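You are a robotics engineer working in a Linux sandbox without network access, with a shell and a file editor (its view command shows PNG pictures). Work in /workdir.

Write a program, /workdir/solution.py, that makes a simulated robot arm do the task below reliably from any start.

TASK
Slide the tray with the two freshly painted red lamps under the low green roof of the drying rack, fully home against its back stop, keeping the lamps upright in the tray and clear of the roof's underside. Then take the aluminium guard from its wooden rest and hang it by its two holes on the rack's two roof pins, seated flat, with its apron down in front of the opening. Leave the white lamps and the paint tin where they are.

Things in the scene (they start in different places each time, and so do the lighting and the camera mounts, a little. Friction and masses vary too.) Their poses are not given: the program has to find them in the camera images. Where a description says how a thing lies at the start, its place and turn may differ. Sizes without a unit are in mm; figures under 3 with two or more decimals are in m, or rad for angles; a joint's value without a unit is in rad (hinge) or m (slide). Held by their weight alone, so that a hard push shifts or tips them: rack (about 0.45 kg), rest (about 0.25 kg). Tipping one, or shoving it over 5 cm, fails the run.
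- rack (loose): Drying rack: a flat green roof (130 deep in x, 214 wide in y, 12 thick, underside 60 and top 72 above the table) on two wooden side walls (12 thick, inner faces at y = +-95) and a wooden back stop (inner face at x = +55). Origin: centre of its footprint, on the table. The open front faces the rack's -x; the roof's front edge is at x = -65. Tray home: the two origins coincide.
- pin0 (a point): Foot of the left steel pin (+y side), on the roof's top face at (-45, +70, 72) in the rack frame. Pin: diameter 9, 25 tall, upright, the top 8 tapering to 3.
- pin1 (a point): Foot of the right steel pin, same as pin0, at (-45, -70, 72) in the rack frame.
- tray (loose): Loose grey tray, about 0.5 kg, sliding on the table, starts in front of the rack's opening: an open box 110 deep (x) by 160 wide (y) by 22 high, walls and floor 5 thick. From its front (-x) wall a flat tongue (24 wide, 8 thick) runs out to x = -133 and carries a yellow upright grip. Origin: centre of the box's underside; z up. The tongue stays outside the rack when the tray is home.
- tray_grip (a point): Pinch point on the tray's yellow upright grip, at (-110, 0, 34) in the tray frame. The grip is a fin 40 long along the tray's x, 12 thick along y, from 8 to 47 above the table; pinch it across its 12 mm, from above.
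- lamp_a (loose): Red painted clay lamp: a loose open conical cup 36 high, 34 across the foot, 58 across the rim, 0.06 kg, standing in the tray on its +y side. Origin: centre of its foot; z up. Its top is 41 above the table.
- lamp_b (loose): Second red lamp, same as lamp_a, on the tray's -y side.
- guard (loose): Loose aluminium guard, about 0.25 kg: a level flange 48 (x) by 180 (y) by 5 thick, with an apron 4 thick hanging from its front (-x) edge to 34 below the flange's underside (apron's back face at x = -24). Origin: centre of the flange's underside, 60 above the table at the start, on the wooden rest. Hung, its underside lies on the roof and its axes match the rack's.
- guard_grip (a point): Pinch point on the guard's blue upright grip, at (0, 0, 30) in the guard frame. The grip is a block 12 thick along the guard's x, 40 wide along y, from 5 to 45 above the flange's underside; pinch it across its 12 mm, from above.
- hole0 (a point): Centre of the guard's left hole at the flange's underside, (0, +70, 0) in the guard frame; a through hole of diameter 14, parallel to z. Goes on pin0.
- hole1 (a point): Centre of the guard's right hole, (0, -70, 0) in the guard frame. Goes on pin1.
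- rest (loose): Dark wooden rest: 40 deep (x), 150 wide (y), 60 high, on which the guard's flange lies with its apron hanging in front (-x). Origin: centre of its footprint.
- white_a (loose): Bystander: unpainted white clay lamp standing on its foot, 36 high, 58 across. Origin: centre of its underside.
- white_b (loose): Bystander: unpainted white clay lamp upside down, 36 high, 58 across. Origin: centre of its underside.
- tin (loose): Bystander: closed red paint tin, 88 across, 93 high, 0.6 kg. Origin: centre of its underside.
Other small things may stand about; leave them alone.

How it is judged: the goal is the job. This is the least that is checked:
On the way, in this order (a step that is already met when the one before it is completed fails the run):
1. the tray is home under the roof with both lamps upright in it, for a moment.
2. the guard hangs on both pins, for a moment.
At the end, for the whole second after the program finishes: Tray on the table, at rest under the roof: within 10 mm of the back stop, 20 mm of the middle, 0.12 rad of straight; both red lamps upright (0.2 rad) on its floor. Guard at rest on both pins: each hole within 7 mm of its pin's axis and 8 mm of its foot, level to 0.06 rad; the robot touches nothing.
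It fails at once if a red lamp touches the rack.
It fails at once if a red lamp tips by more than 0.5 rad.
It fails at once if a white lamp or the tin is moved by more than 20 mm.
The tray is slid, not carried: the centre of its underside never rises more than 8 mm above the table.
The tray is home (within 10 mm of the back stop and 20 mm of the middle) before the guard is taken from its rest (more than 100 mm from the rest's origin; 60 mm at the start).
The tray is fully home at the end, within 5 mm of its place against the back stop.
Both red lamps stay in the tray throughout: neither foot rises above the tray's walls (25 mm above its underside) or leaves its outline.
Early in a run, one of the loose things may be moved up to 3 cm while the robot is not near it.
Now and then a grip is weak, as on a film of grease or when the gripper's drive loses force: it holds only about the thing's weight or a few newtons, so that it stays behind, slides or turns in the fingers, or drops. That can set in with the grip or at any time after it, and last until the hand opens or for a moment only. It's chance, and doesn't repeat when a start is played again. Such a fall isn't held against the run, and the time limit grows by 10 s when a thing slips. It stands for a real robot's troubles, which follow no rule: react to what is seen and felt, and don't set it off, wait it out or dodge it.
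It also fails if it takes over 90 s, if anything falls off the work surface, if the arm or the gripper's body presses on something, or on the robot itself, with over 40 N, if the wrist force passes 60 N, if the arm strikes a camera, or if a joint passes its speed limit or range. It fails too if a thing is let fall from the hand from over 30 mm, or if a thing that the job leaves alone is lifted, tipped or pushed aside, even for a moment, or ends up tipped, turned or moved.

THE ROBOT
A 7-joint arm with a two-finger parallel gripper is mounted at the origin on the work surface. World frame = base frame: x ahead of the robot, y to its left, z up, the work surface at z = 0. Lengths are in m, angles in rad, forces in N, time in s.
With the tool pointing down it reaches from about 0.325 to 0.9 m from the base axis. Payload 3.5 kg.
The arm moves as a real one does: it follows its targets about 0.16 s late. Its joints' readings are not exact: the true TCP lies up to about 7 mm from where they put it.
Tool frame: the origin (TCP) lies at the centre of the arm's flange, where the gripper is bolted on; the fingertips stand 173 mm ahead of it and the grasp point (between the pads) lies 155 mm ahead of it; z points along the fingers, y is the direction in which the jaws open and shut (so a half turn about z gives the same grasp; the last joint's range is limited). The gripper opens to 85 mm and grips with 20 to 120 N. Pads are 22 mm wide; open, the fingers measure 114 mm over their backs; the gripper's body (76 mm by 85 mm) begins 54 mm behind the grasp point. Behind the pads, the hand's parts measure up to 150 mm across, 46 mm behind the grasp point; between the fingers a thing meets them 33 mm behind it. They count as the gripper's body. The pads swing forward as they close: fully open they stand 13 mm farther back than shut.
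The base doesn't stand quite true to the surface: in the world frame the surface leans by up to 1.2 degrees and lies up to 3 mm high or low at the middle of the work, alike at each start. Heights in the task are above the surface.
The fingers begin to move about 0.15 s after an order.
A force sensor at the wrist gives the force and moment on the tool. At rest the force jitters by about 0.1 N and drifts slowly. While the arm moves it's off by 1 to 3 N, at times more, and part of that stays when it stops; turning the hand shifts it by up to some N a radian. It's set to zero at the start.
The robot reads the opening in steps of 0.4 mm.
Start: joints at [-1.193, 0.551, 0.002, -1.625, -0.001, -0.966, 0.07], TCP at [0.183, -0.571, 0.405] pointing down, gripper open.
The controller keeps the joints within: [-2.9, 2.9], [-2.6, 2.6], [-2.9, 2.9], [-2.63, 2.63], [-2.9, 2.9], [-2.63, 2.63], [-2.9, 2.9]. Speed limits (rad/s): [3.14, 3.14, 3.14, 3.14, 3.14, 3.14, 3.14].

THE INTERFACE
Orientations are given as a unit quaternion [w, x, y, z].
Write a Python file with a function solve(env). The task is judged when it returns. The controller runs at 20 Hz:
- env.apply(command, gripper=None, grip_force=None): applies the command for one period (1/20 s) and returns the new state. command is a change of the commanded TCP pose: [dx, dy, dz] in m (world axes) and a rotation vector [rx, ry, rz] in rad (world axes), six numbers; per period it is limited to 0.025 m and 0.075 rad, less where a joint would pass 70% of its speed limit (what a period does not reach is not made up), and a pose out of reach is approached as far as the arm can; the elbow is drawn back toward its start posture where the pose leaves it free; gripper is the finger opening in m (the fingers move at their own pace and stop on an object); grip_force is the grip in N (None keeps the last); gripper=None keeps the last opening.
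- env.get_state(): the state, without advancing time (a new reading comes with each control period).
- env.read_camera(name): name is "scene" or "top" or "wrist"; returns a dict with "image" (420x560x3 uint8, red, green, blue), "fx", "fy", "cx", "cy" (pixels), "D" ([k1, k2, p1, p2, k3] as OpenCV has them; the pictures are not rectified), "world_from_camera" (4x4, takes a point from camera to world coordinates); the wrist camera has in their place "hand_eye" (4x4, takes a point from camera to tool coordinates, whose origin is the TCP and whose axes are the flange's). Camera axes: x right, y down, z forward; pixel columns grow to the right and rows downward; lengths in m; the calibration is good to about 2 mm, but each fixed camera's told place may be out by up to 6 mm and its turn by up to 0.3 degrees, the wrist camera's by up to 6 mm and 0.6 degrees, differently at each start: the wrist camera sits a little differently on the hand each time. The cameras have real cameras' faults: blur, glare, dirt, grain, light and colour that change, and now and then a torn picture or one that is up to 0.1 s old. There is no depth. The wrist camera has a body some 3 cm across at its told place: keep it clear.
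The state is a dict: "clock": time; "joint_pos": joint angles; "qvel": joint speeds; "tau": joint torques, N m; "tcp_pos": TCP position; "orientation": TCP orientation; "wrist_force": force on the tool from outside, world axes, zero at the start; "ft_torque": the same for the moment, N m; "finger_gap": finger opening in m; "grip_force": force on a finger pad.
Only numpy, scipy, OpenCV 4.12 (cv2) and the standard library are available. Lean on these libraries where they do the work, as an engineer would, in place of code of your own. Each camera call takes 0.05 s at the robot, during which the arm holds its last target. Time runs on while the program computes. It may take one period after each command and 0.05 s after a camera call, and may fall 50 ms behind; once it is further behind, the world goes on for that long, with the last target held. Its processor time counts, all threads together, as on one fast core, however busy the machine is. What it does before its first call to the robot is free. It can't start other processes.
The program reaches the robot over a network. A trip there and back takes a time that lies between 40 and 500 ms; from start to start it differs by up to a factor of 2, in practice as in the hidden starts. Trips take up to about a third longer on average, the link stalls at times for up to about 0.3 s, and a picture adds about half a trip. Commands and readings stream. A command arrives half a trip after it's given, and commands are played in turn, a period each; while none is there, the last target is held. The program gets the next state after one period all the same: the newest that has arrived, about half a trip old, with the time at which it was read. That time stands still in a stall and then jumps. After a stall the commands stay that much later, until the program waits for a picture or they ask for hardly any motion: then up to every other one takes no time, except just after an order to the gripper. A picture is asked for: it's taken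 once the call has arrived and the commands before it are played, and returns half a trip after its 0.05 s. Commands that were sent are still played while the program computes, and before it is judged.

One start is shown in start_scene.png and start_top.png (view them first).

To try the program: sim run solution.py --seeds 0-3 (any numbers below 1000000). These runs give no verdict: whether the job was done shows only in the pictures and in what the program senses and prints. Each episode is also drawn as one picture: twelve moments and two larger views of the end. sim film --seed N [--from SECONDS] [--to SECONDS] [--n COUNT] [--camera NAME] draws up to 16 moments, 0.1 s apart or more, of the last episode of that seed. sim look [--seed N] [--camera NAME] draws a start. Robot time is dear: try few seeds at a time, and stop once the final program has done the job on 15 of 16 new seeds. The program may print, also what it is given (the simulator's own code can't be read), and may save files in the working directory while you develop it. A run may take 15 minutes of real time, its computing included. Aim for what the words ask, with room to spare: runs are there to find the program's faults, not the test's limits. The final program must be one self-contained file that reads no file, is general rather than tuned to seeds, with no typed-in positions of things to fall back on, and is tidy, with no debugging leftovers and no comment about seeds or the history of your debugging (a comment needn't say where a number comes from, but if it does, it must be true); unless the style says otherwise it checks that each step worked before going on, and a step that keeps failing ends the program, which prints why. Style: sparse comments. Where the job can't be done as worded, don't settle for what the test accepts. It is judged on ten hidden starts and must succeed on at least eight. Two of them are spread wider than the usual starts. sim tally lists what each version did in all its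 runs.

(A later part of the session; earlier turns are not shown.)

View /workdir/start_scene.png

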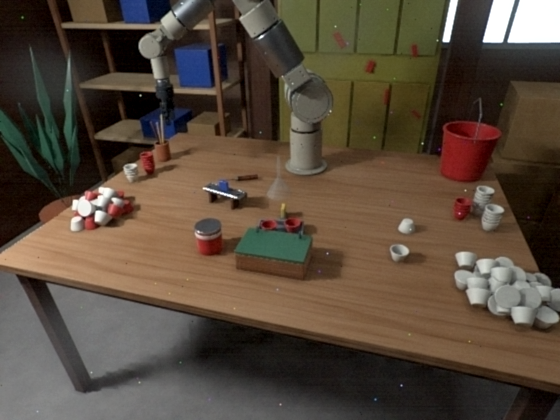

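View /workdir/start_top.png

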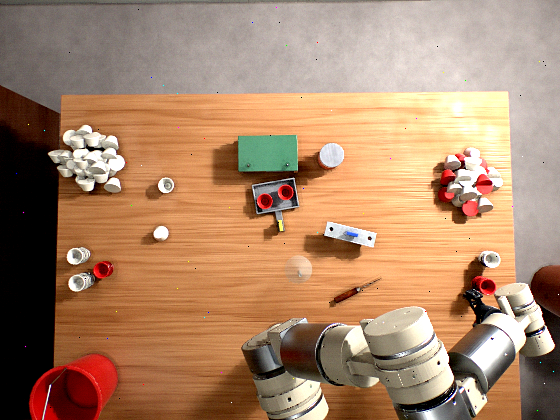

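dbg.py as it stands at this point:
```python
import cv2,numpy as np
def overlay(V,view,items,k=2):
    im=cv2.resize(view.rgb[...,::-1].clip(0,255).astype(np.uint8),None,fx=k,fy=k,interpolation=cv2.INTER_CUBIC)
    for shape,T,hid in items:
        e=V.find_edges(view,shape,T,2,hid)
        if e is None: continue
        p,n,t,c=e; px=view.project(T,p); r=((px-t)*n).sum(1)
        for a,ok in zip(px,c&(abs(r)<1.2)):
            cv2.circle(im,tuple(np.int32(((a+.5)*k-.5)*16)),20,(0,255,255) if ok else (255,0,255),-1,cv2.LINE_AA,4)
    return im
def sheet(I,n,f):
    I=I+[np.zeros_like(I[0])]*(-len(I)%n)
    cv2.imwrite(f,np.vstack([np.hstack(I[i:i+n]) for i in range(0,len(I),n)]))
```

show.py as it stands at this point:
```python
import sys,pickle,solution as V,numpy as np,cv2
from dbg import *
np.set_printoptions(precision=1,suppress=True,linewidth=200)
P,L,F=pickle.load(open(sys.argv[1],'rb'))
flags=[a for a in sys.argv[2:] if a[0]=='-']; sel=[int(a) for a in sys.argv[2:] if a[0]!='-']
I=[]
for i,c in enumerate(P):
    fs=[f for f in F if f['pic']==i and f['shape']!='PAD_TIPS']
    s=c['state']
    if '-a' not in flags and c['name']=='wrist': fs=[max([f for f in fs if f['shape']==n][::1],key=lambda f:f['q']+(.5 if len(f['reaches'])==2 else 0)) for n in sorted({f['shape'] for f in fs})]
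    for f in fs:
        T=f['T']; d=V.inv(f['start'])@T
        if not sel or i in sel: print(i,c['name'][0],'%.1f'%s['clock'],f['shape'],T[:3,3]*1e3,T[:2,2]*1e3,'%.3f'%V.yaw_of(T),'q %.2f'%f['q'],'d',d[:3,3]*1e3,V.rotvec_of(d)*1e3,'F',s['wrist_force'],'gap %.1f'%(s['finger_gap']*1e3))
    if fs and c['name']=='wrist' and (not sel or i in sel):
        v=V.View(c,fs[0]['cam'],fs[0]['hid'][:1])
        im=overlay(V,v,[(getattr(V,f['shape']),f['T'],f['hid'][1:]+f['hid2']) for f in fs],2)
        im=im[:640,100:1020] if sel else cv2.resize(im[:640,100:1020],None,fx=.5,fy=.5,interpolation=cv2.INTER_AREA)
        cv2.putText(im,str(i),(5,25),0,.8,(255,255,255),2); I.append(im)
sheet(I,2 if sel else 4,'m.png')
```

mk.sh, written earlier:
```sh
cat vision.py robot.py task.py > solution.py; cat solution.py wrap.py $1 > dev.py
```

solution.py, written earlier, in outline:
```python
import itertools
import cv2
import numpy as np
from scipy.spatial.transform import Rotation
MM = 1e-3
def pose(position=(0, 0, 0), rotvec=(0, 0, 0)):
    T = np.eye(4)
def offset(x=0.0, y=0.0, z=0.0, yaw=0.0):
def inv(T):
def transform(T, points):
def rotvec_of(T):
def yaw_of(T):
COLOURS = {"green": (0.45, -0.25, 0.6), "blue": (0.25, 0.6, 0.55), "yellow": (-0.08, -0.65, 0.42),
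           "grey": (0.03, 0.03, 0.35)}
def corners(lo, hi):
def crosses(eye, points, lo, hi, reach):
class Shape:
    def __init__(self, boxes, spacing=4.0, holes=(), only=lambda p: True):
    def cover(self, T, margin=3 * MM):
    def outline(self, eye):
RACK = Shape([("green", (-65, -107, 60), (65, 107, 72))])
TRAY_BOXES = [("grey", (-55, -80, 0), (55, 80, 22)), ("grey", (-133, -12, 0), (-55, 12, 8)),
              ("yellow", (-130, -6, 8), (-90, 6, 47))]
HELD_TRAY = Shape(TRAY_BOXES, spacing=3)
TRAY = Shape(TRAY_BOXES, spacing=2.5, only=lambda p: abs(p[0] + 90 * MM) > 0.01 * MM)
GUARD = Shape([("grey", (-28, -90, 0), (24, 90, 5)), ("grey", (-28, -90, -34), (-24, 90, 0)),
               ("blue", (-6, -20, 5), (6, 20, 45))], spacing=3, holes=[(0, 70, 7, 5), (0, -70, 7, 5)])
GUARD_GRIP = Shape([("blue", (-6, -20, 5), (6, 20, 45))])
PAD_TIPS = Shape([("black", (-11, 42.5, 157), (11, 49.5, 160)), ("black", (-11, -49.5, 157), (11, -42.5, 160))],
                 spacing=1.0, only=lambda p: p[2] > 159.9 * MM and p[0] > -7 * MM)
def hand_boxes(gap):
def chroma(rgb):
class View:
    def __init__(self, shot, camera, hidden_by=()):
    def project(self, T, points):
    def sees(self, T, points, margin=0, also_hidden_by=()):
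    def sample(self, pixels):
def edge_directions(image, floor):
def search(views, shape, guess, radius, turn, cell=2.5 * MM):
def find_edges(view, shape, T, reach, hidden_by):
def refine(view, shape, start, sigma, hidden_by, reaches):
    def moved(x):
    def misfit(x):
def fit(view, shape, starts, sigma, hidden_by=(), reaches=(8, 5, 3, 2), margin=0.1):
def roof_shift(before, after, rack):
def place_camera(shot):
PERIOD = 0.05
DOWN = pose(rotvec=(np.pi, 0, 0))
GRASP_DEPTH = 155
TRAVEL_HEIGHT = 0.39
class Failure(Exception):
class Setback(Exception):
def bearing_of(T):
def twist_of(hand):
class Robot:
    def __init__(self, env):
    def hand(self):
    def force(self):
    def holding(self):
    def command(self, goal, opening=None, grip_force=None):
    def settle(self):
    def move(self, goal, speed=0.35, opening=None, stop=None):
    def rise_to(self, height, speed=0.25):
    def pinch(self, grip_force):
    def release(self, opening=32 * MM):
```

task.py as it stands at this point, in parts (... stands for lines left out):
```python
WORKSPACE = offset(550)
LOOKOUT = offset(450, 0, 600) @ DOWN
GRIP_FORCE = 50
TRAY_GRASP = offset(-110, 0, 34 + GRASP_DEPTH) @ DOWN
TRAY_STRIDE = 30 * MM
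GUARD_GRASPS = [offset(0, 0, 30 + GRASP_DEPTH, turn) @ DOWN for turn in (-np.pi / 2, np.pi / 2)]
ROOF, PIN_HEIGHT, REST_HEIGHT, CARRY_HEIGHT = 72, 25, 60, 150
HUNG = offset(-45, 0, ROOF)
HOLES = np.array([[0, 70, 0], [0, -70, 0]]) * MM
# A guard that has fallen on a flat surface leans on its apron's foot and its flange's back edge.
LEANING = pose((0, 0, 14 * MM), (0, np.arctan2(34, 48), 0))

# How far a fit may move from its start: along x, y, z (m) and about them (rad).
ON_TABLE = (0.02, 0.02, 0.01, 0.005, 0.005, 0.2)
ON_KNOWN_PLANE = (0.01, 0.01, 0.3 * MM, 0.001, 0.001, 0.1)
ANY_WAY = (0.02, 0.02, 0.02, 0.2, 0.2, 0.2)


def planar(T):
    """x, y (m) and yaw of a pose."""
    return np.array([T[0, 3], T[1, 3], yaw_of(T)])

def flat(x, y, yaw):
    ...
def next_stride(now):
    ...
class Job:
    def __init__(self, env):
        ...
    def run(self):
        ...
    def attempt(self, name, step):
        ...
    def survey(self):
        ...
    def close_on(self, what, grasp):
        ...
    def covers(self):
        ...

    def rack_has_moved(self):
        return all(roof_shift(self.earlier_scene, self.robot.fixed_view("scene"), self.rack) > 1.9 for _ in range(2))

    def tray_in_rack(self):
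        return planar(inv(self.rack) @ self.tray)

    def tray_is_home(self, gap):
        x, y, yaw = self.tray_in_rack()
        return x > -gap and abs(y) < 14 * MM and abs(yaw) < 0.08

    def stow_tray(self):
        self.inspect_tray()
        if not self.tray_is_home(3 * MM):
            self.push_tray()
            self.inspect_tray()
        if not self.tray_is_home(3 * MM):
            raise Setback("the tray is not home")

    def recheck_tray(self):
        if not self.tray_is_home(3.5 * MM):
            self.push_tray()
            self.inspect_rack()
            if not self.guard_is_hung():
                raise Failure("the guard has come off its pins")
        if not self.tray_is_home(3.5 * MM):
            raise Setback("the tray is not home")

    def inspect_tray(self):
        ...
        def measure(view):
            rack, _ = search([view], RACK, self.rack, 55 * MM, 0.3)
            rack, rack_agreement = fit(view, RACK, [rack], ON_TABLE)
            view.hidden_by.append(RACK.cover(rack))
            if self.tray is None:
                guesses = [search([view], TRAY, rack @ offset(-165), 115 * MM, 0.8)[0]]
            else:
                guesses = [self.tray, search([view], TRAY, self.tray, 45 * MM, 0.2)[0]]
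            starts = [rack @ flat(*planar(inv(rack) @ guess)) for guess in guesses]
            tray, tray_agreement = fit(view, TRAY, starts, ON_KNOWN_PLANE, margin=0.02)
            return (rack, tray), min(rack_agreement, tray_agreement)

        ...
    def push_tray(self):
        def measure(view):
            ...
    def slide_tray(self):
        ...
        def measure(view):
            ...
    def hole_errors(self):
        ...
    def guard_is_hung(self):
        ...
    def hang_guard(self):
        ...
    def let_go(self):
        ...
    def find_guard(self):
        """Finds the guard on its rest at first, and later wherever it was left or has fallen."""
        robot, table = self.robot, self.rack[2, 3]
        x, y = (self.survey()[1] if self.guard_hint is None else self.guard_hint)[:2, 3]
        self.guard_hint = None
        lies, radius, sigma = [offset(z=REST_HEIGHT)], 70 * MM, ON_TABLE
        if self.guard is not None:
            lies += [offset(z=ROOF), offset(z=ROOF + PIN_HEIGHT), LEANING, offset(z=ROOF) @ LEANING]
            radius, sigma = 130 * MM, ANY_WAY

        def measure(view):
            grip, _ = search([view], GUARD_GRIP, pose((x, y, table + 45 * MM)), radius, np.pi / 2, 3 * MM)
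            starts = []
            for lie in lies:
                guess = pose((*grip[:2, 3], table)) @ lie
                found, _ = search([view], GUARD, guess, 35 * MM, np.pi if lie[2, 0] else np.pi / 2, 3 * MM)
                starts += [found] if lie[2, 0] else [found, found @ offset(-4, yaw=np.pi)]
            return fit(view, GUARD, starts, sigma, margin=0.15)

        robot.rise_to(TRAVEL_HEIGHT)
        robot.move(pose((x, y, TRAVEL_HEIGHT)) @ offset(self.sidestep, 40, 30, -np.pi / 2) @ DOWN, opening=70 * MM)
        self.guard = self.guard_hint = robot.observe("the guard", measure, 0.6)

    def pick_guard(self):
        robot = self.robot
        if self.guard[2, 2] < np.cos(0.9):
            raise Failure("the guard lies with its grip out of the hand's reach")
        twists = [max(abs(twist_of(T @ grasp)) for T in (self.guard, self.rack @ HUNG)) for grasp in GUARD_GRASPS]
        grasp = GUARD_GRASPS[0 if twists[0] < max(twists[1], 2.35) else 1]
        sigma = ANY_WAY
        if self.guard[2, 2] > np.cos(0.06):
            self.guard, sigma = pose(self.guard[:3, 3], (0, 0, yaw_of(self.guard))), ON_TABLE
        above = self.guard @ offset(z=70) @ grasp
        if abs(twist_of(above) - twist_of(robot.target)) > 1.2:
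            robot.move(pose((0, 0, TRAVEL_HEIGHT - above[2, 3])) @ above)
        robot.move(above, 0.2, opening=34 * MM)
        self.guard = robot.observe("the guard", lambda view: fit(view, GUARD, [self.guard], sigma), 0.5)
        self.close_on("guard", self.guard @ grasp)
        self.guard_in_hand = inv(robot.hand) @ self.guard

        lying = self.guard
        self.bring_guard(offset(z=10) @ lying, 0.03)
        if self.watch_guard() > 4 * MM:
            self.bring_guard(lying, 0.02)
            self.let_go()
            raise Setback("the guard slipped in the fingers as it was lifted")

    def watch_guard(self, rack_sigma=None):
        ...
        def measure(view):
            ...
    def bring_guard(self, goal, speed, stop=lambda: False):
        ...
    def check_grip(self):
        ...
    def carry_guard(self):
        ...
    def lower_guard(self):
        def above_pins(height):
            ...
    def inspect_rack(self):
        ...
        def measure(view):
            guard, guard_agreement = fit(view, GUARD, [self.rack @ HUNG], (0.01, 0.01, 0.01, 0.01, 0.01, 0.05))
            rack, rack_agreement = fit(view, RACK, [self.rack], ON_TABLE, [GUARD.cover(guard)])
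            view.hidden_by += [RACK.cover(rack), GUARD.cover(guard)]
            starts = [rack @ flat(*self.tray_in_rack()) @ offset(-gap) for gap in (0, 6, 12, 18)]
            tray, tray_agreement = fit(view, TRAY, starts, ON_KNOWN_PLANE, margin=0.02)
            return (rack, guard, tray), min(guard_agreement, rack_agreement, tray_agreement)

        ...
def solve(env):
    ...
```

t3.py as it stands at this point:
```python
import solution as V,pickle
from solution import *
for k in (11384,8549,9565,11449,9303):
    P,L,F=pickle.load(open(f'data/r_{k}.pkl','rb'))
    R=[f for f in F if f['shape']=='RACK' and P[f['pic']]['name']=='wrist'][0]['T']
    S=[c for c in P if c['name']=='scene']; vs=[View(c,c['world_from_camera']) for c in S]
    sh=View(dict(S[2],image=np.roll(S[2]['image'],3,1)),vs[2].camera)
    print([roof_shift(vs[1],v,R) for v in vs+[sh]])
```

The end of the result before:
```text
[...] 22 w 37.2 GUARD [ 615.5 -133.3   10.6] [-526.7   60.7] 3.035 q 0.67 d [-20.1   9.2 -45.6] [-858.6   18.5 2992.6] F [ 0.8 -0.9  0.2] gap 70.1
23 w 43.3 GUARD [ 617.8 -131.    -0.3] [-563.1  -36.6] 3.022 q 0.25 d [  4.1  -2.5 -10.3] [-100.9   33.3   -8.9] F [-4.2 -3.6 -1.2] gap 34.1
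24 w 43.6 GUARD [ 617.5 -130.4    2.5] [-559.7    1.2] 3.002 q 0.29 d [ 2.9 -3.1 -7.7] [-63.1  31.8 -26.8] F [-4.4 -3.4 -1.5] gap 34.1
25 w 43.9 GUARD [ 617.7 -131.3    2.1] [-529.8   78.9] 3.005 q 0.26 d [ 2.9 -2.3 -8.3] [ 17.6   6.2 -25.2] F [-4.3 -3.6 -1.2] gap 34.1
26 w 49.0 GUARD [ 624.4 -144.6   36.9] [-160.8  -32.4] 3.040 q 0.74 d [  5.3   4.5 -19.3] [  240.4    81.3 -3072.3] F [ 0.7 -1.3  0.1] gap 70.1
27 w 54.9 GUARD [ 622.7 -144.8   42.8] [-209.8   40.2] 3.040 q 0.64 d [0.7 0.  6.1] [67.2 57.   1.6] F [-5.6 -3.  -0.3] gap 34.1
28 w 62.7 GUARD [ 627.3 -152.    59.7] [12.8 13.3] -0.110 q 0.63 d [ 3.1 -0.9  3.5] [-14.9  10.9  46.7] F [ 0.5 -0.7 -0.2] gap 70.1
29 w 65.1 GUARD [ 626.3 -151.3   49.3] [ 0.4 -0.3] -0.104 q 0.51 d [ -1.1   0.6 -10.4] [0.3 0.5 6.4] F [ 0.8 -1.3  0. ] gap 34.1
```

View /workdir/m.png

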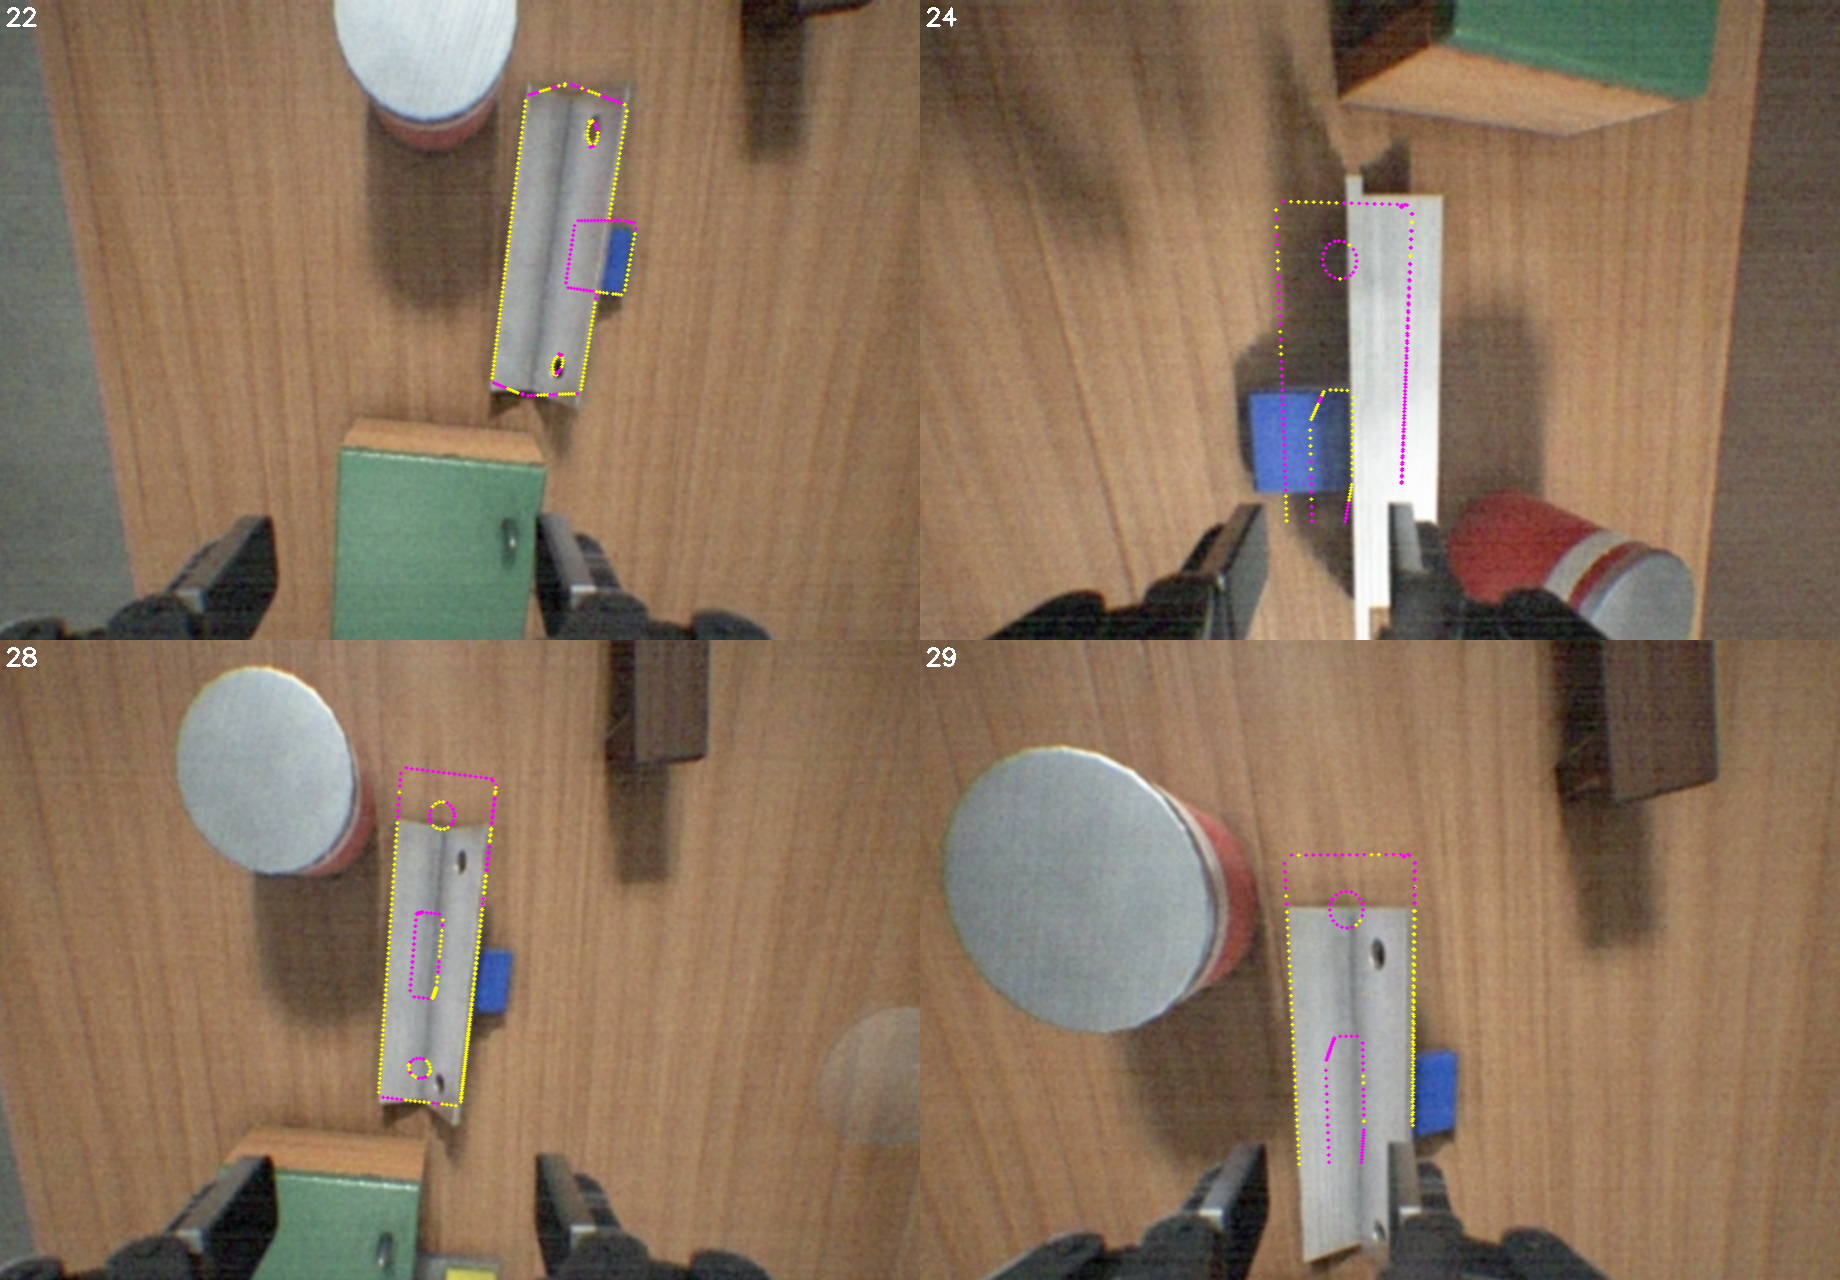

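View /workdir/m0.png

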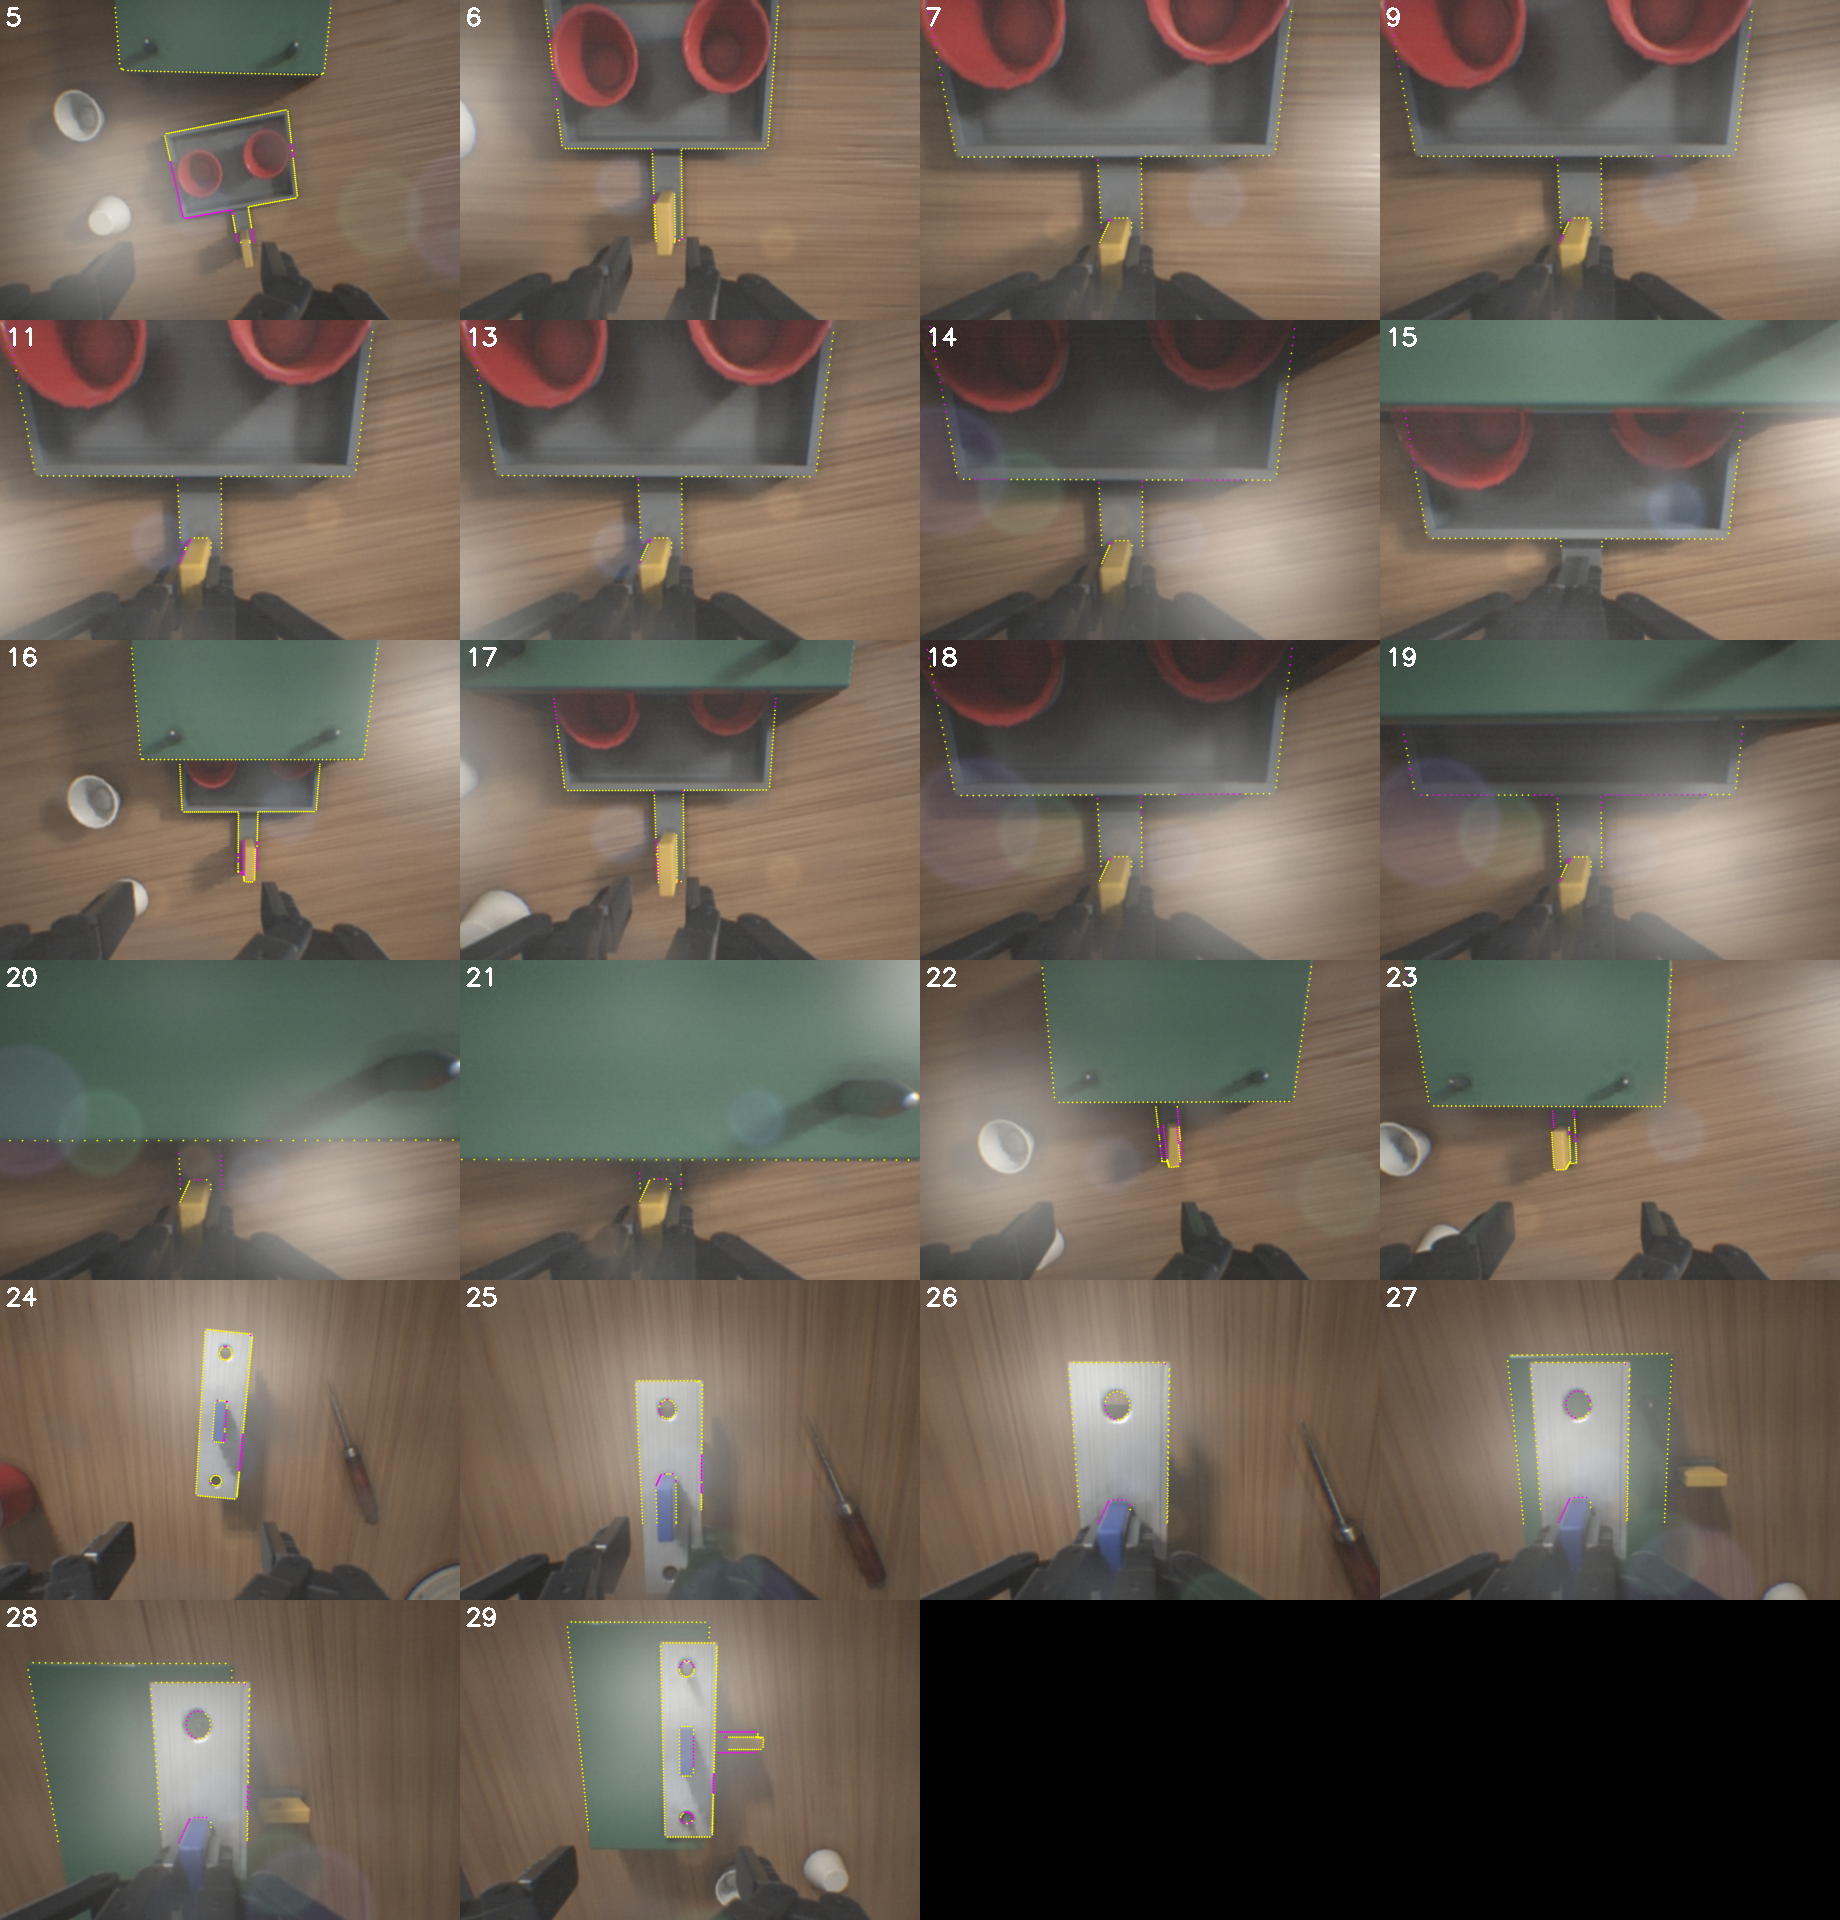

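```bash
cd /workdir; python3 - <<'E'
def sub(f,R):
    s=open(f).read()
    for a,b in R:
        assert a in s,a
        s=s.replace(a,b)
    open(f,'w').write(s)
sub('task.py',[
('''# A guard that has fallen on a flat surface leans on its apron's foot and its flange's back edge.
LEANING = pose((0, 0, 14 * MM), (0, np.arctan2(34, 48), 0))
''','''# A fallen guard leans on its apron's foot and its flange's back edge, or else lies with its grip down or sideways.
LEANING = pose((0, 0, 14 * MM), (0, 0.62, 0))
OVERTURNED = [pose((0, 0, z * MM), (0, turn, 0)) for z, turn in ((27, -2.07), (28, -1.57), (24, 1.99))]
'''),
("LEANING, offset(z=ROOF) @ LEANING]\n","LEANING, offset(z=ROOF) @ LEANING, *OVERTURNED]\n"),
("found, _ = search([view], GUARD, guess, 35 * MM, np.pi if","found, _ = search([view], GUARD, guess, 45 * MM, np.pi if"),
("the guard lies with its grip out of the hand's reach","the guard has fallen over, and its grip cannot be pinched from above"),
("def tray_is_home(self, gap):","def tray_is_home(self):"),("x > -gap and","x > -3 * MM and"),
("tray_is_home(3 * MM)","tray_is_home()"),("tray_is_home(3.5 * MM)","tray_is_home()"),
("search([view], TRAY, self.tray, 45 * MM, 0.2)[0]]","search([view], TRAY, self.tray, 45 * MM, 0.2 if outside > 50 else 0.03)[0]]"),
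('''            tray, tray_agreement = fit(view, TRAY, starts, ON_KNOWN_PLANE, margin=0.02)
            return (rack, tray)''','''            sigma = ON_KNOWN_PLANE if outside > 50 else UNDER_ROOF
            tray, tray_agreement = fit(view, TRAY, starts, sigma, margin=0.02)
            return (rack, tray)'''),
("fit(view, TRAY, starts, ON_KNOWN_PLANE, margin=0.02)","fit(view, TRAY, starts, UNDER_ROOF, margin=0.02)"),
("ANY_WAY = (","UNDER_ROOF = (0.01, 0.01, 0.3 * MM, 0.001, 0.001, 0.015)\nANY_WAY = ("),
])
E
sh mk.sh; cat > t8.py <<'E'
import pickle,numpy as np,time,solution as V
from solution import *
from dbg import *
I=[]
for k,ii in ((7669,(22,26,28)),(7606,(24,)),(9272,(23,)),(9565,(26,))):
  P,L,F=pickle.load(open(f'data/r_{k}.pkl','rb'))
  for i in ii:
    f=[f for f in F if f['pic']==i][0]; v=View(P[i],f['cam'],f['hid'][:1])
    class R:
        def rise_to(*a):pass
        def move(*a,**k):pass
        def observe(s,w,m,l):
            t=time.process_time(); T,q=m(v); print(k,i,(T[:3,3]*1e3).round(),T[2,:3].round(2),round(q,2),round(time.process_time()-t,2)); return T
    J=Job.__new__(Job); J.robot=R(); J.rack=offset(z=-4); J.guard=J.guard_hint=offset(20,-40)@f['T']; J.sidestep=0; J.find_guard()
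    I.append(overlay(V,v,[(GUARD,J.guard,())],2)[:640,300:900])
sheet(I,3,'m.png')
E
python3 t8.py
mk(){ (cat inj.py; echo "$2") > i.py; sh mk.sh i.py; cp dev.py dev_$1.py; }
mk e "WHEN=lambda p,st,c:False
_tr=Job.tray_in_rack
def _tir(s): return _tr(s)+[.010*(s.guard is None),0,0]
Job.tray_in_rack=_tir"
sim run dev_e.py --seeds 31
```

View /workdir/m.png

```text
7669 22 [ 640. -121.   71.] [-0.18  0.    0.98] 0.67 1.88
7669 26 [ 617. -130.   25.] [ 0.88  0.   -0.48] 0.93 1.87
7669 28 [ 616. -131.   25.] [ 0.89  0.01 -0.46] 0.89 1.86
7606 24 [716. -84.  86.] [-0.56 -0.02  0.83] 0.85 1.97
9272 23 [ 457. -435.   59.] [ 0.03 -0.01  1.  ] 0.91 2.03
9565 26 [583. 226.  69.] [ 0.01 -0.    1.  ] 0.9 2.0
seed 31: ran (56.12 s, 1.3 s of it while the program computed)
  peaks (forces smoothed over 0.04 s; joint_speed as a share of its limit): {'wrist_N': 13.33, 'joint_speed': 0.41}
  printed:
    done: tray 2.7 mm from the back stop, -5.8 mm aside, turned 0.005 rad; holes [[-0.6, 1.1, -0.1], [-1.0, 1.2, 0.5]] mm from the pins' feet
    end 54.7583
    data/r_10485.pkl
seed 31 drawn, picture: /workdir/pics/film_29_31.png
1 run
```

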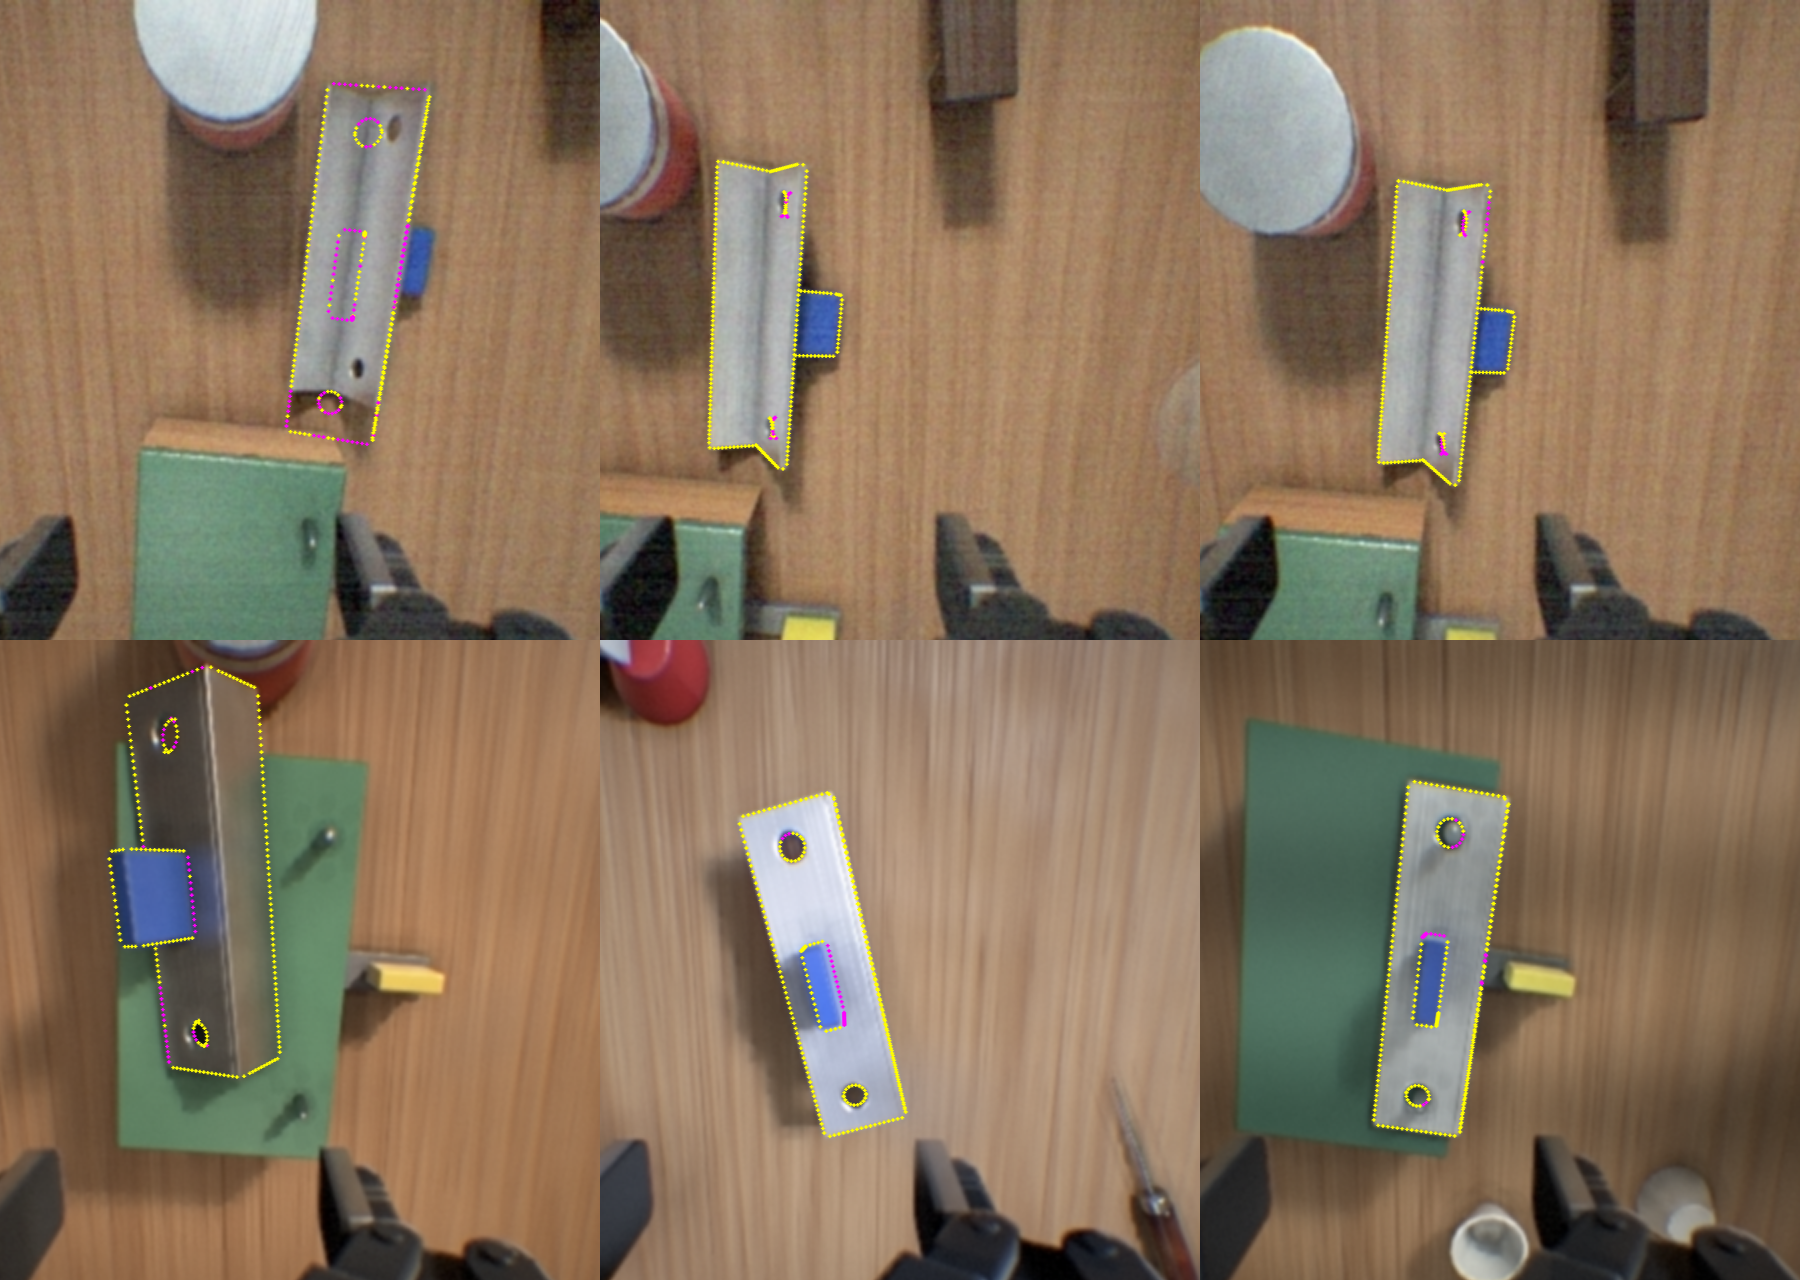

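```bash
cd /workdir; python3 show.py data/r_10485.pkl | tail -16|cut -c1-150; python3 show.py data/r_10485.pkl 23 24 25 26 27 28 >/dev/null
```

View /workdir/m.png

```text
22 w 34.8 RACK [693.4  11.9  -2.2] [-0.3  1.3] -0.025 q 1.00 d [-3.1  1.2  1.3] [-1.2 -0.3  0.9] F [ 0.3 -0.8 -2.7] gap 11.3
23 w 37.0 GUARD [647.7  14.4 102.6] [-1.3  1.8] -0.026 q 0.89 d [-0.1 -0.   0.6] [-0.1 -0.2 -0.5] F [ 0.4 -0.6 -2.7] gap 11.3
23 w 37.0 RACK [693.8  11.4  -2.2] [-0.3  1.4] -0.022 q 1.00 d [ 0.4 -0.6  0. ] [-0.1 -0.   3. ] F [ 0.4 -0.6 -2.7] gap 11.3
24 w 43.4 GUARD [647.1  11.7  71.1] [8.3 3.2] -0.027 q 0.95 d [-1.6 -0.8  1.3] [-2.   8.5 -4.8] F [ 0.3 -0.8 -0.1] gap 84.9
24 w 43.4 RACK [692.5  10.9  -2.1] [-0.   1.4] -0.024 q 1.00 d [-1.3 -0.5  0.1] [ 0.   0.3 -1.3] F [ 0.3 -0.8 -0.1] gap 84.9
24 w 43.4 TRAY [685.6   6.3  -2.1] [-0.   1.5] -0.033 q 0.76 d [-2.3 -0.5  0. ] [-0.1  0.  -3.3] F [ 0.3 -0.8 -0.1] gap 84.9
25 w 46.0 TRAY [690.4   7.4  -1.7] [-0.   1.6] -0.036 q 0.80 d [4.7 1.2 0.3] [-0.1  0.  -3. ] F [-1.8  0.4 -0.3] gap 31.9
26 w 48.9 HELD_TRAY [690.1   6.7  -1.9] [0.6 1.9] -0.040 q 0.00 d [0. 0. 0.] [-0.  0. -0.] F [-1.2  1.9  4.8] gap 11.3
27 w 49.1 HELD_TRAY [690.1   6.7  -1.9] [0.6 1.8] -0.040 q 0.00 d [-0.  0.  0.] [0. 0. 0.] F [-1.3  2.1  5.4] gap 11.3
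28 w 49.3 HELD_TRAY [690.1   6.7  -1.9] [0.6 1.8] -0.040 q 0.00 d [0. 0. 0.] [-0.  0. -0.] F [-1.1  2.2  5.3] gap 11.3
29 w 50.4 HELD_TRAY [692.7   5.9  -2.3] [5.1 2.3] -0.026 q 0.00 d [ 0.  0. -0.] [ 0.  0. -0.] F [-5.9  2.3  8.7] gap 11.3
30 w 50.6 HELD_TRAY [692.7   6.   -2.3] [5.1 2.3] -0.025 q 0.00 d [ 0. -0. -0.] [ 0.  0. -0.] F [-5.9  2.2  8.9] gap 11.3
31 w 50.8 HELD_TRAY [692.7   6.   -2.3] [5.1 2.3] -0.025 q 0.00 d [0. 0. 0.] [-0. -0. -0.] F [-5.9  2.2  8.8] gap 11.3
32 w 54.7 GUARD [649.9  15.3  70.3] [-6.4  7.7] -0.027 q 0.94 d [2.4 3.2 0.4] [-6.1 -6.5 -3.9] F [-2.5 -2.1 -0.1] gap 84.9
32 w 54.7 RACK [695.6  12.8  -1.9] [0.9 3.2] -0.024 q 1.00 d [3.1 1.9 0.1] [-1.8  0.9 -0.5] F [-2.5 -2.1 -0.1] gap 84.9
32 w 54.7 TRAY [692.8   7.   -1.9] [0.9 3.2] -0.019 q 0.97 d [-3.  -0.9  0. ] [-0.   0.   6.6] F [-2.5 -2.1 -0.1] gap 84.9
```

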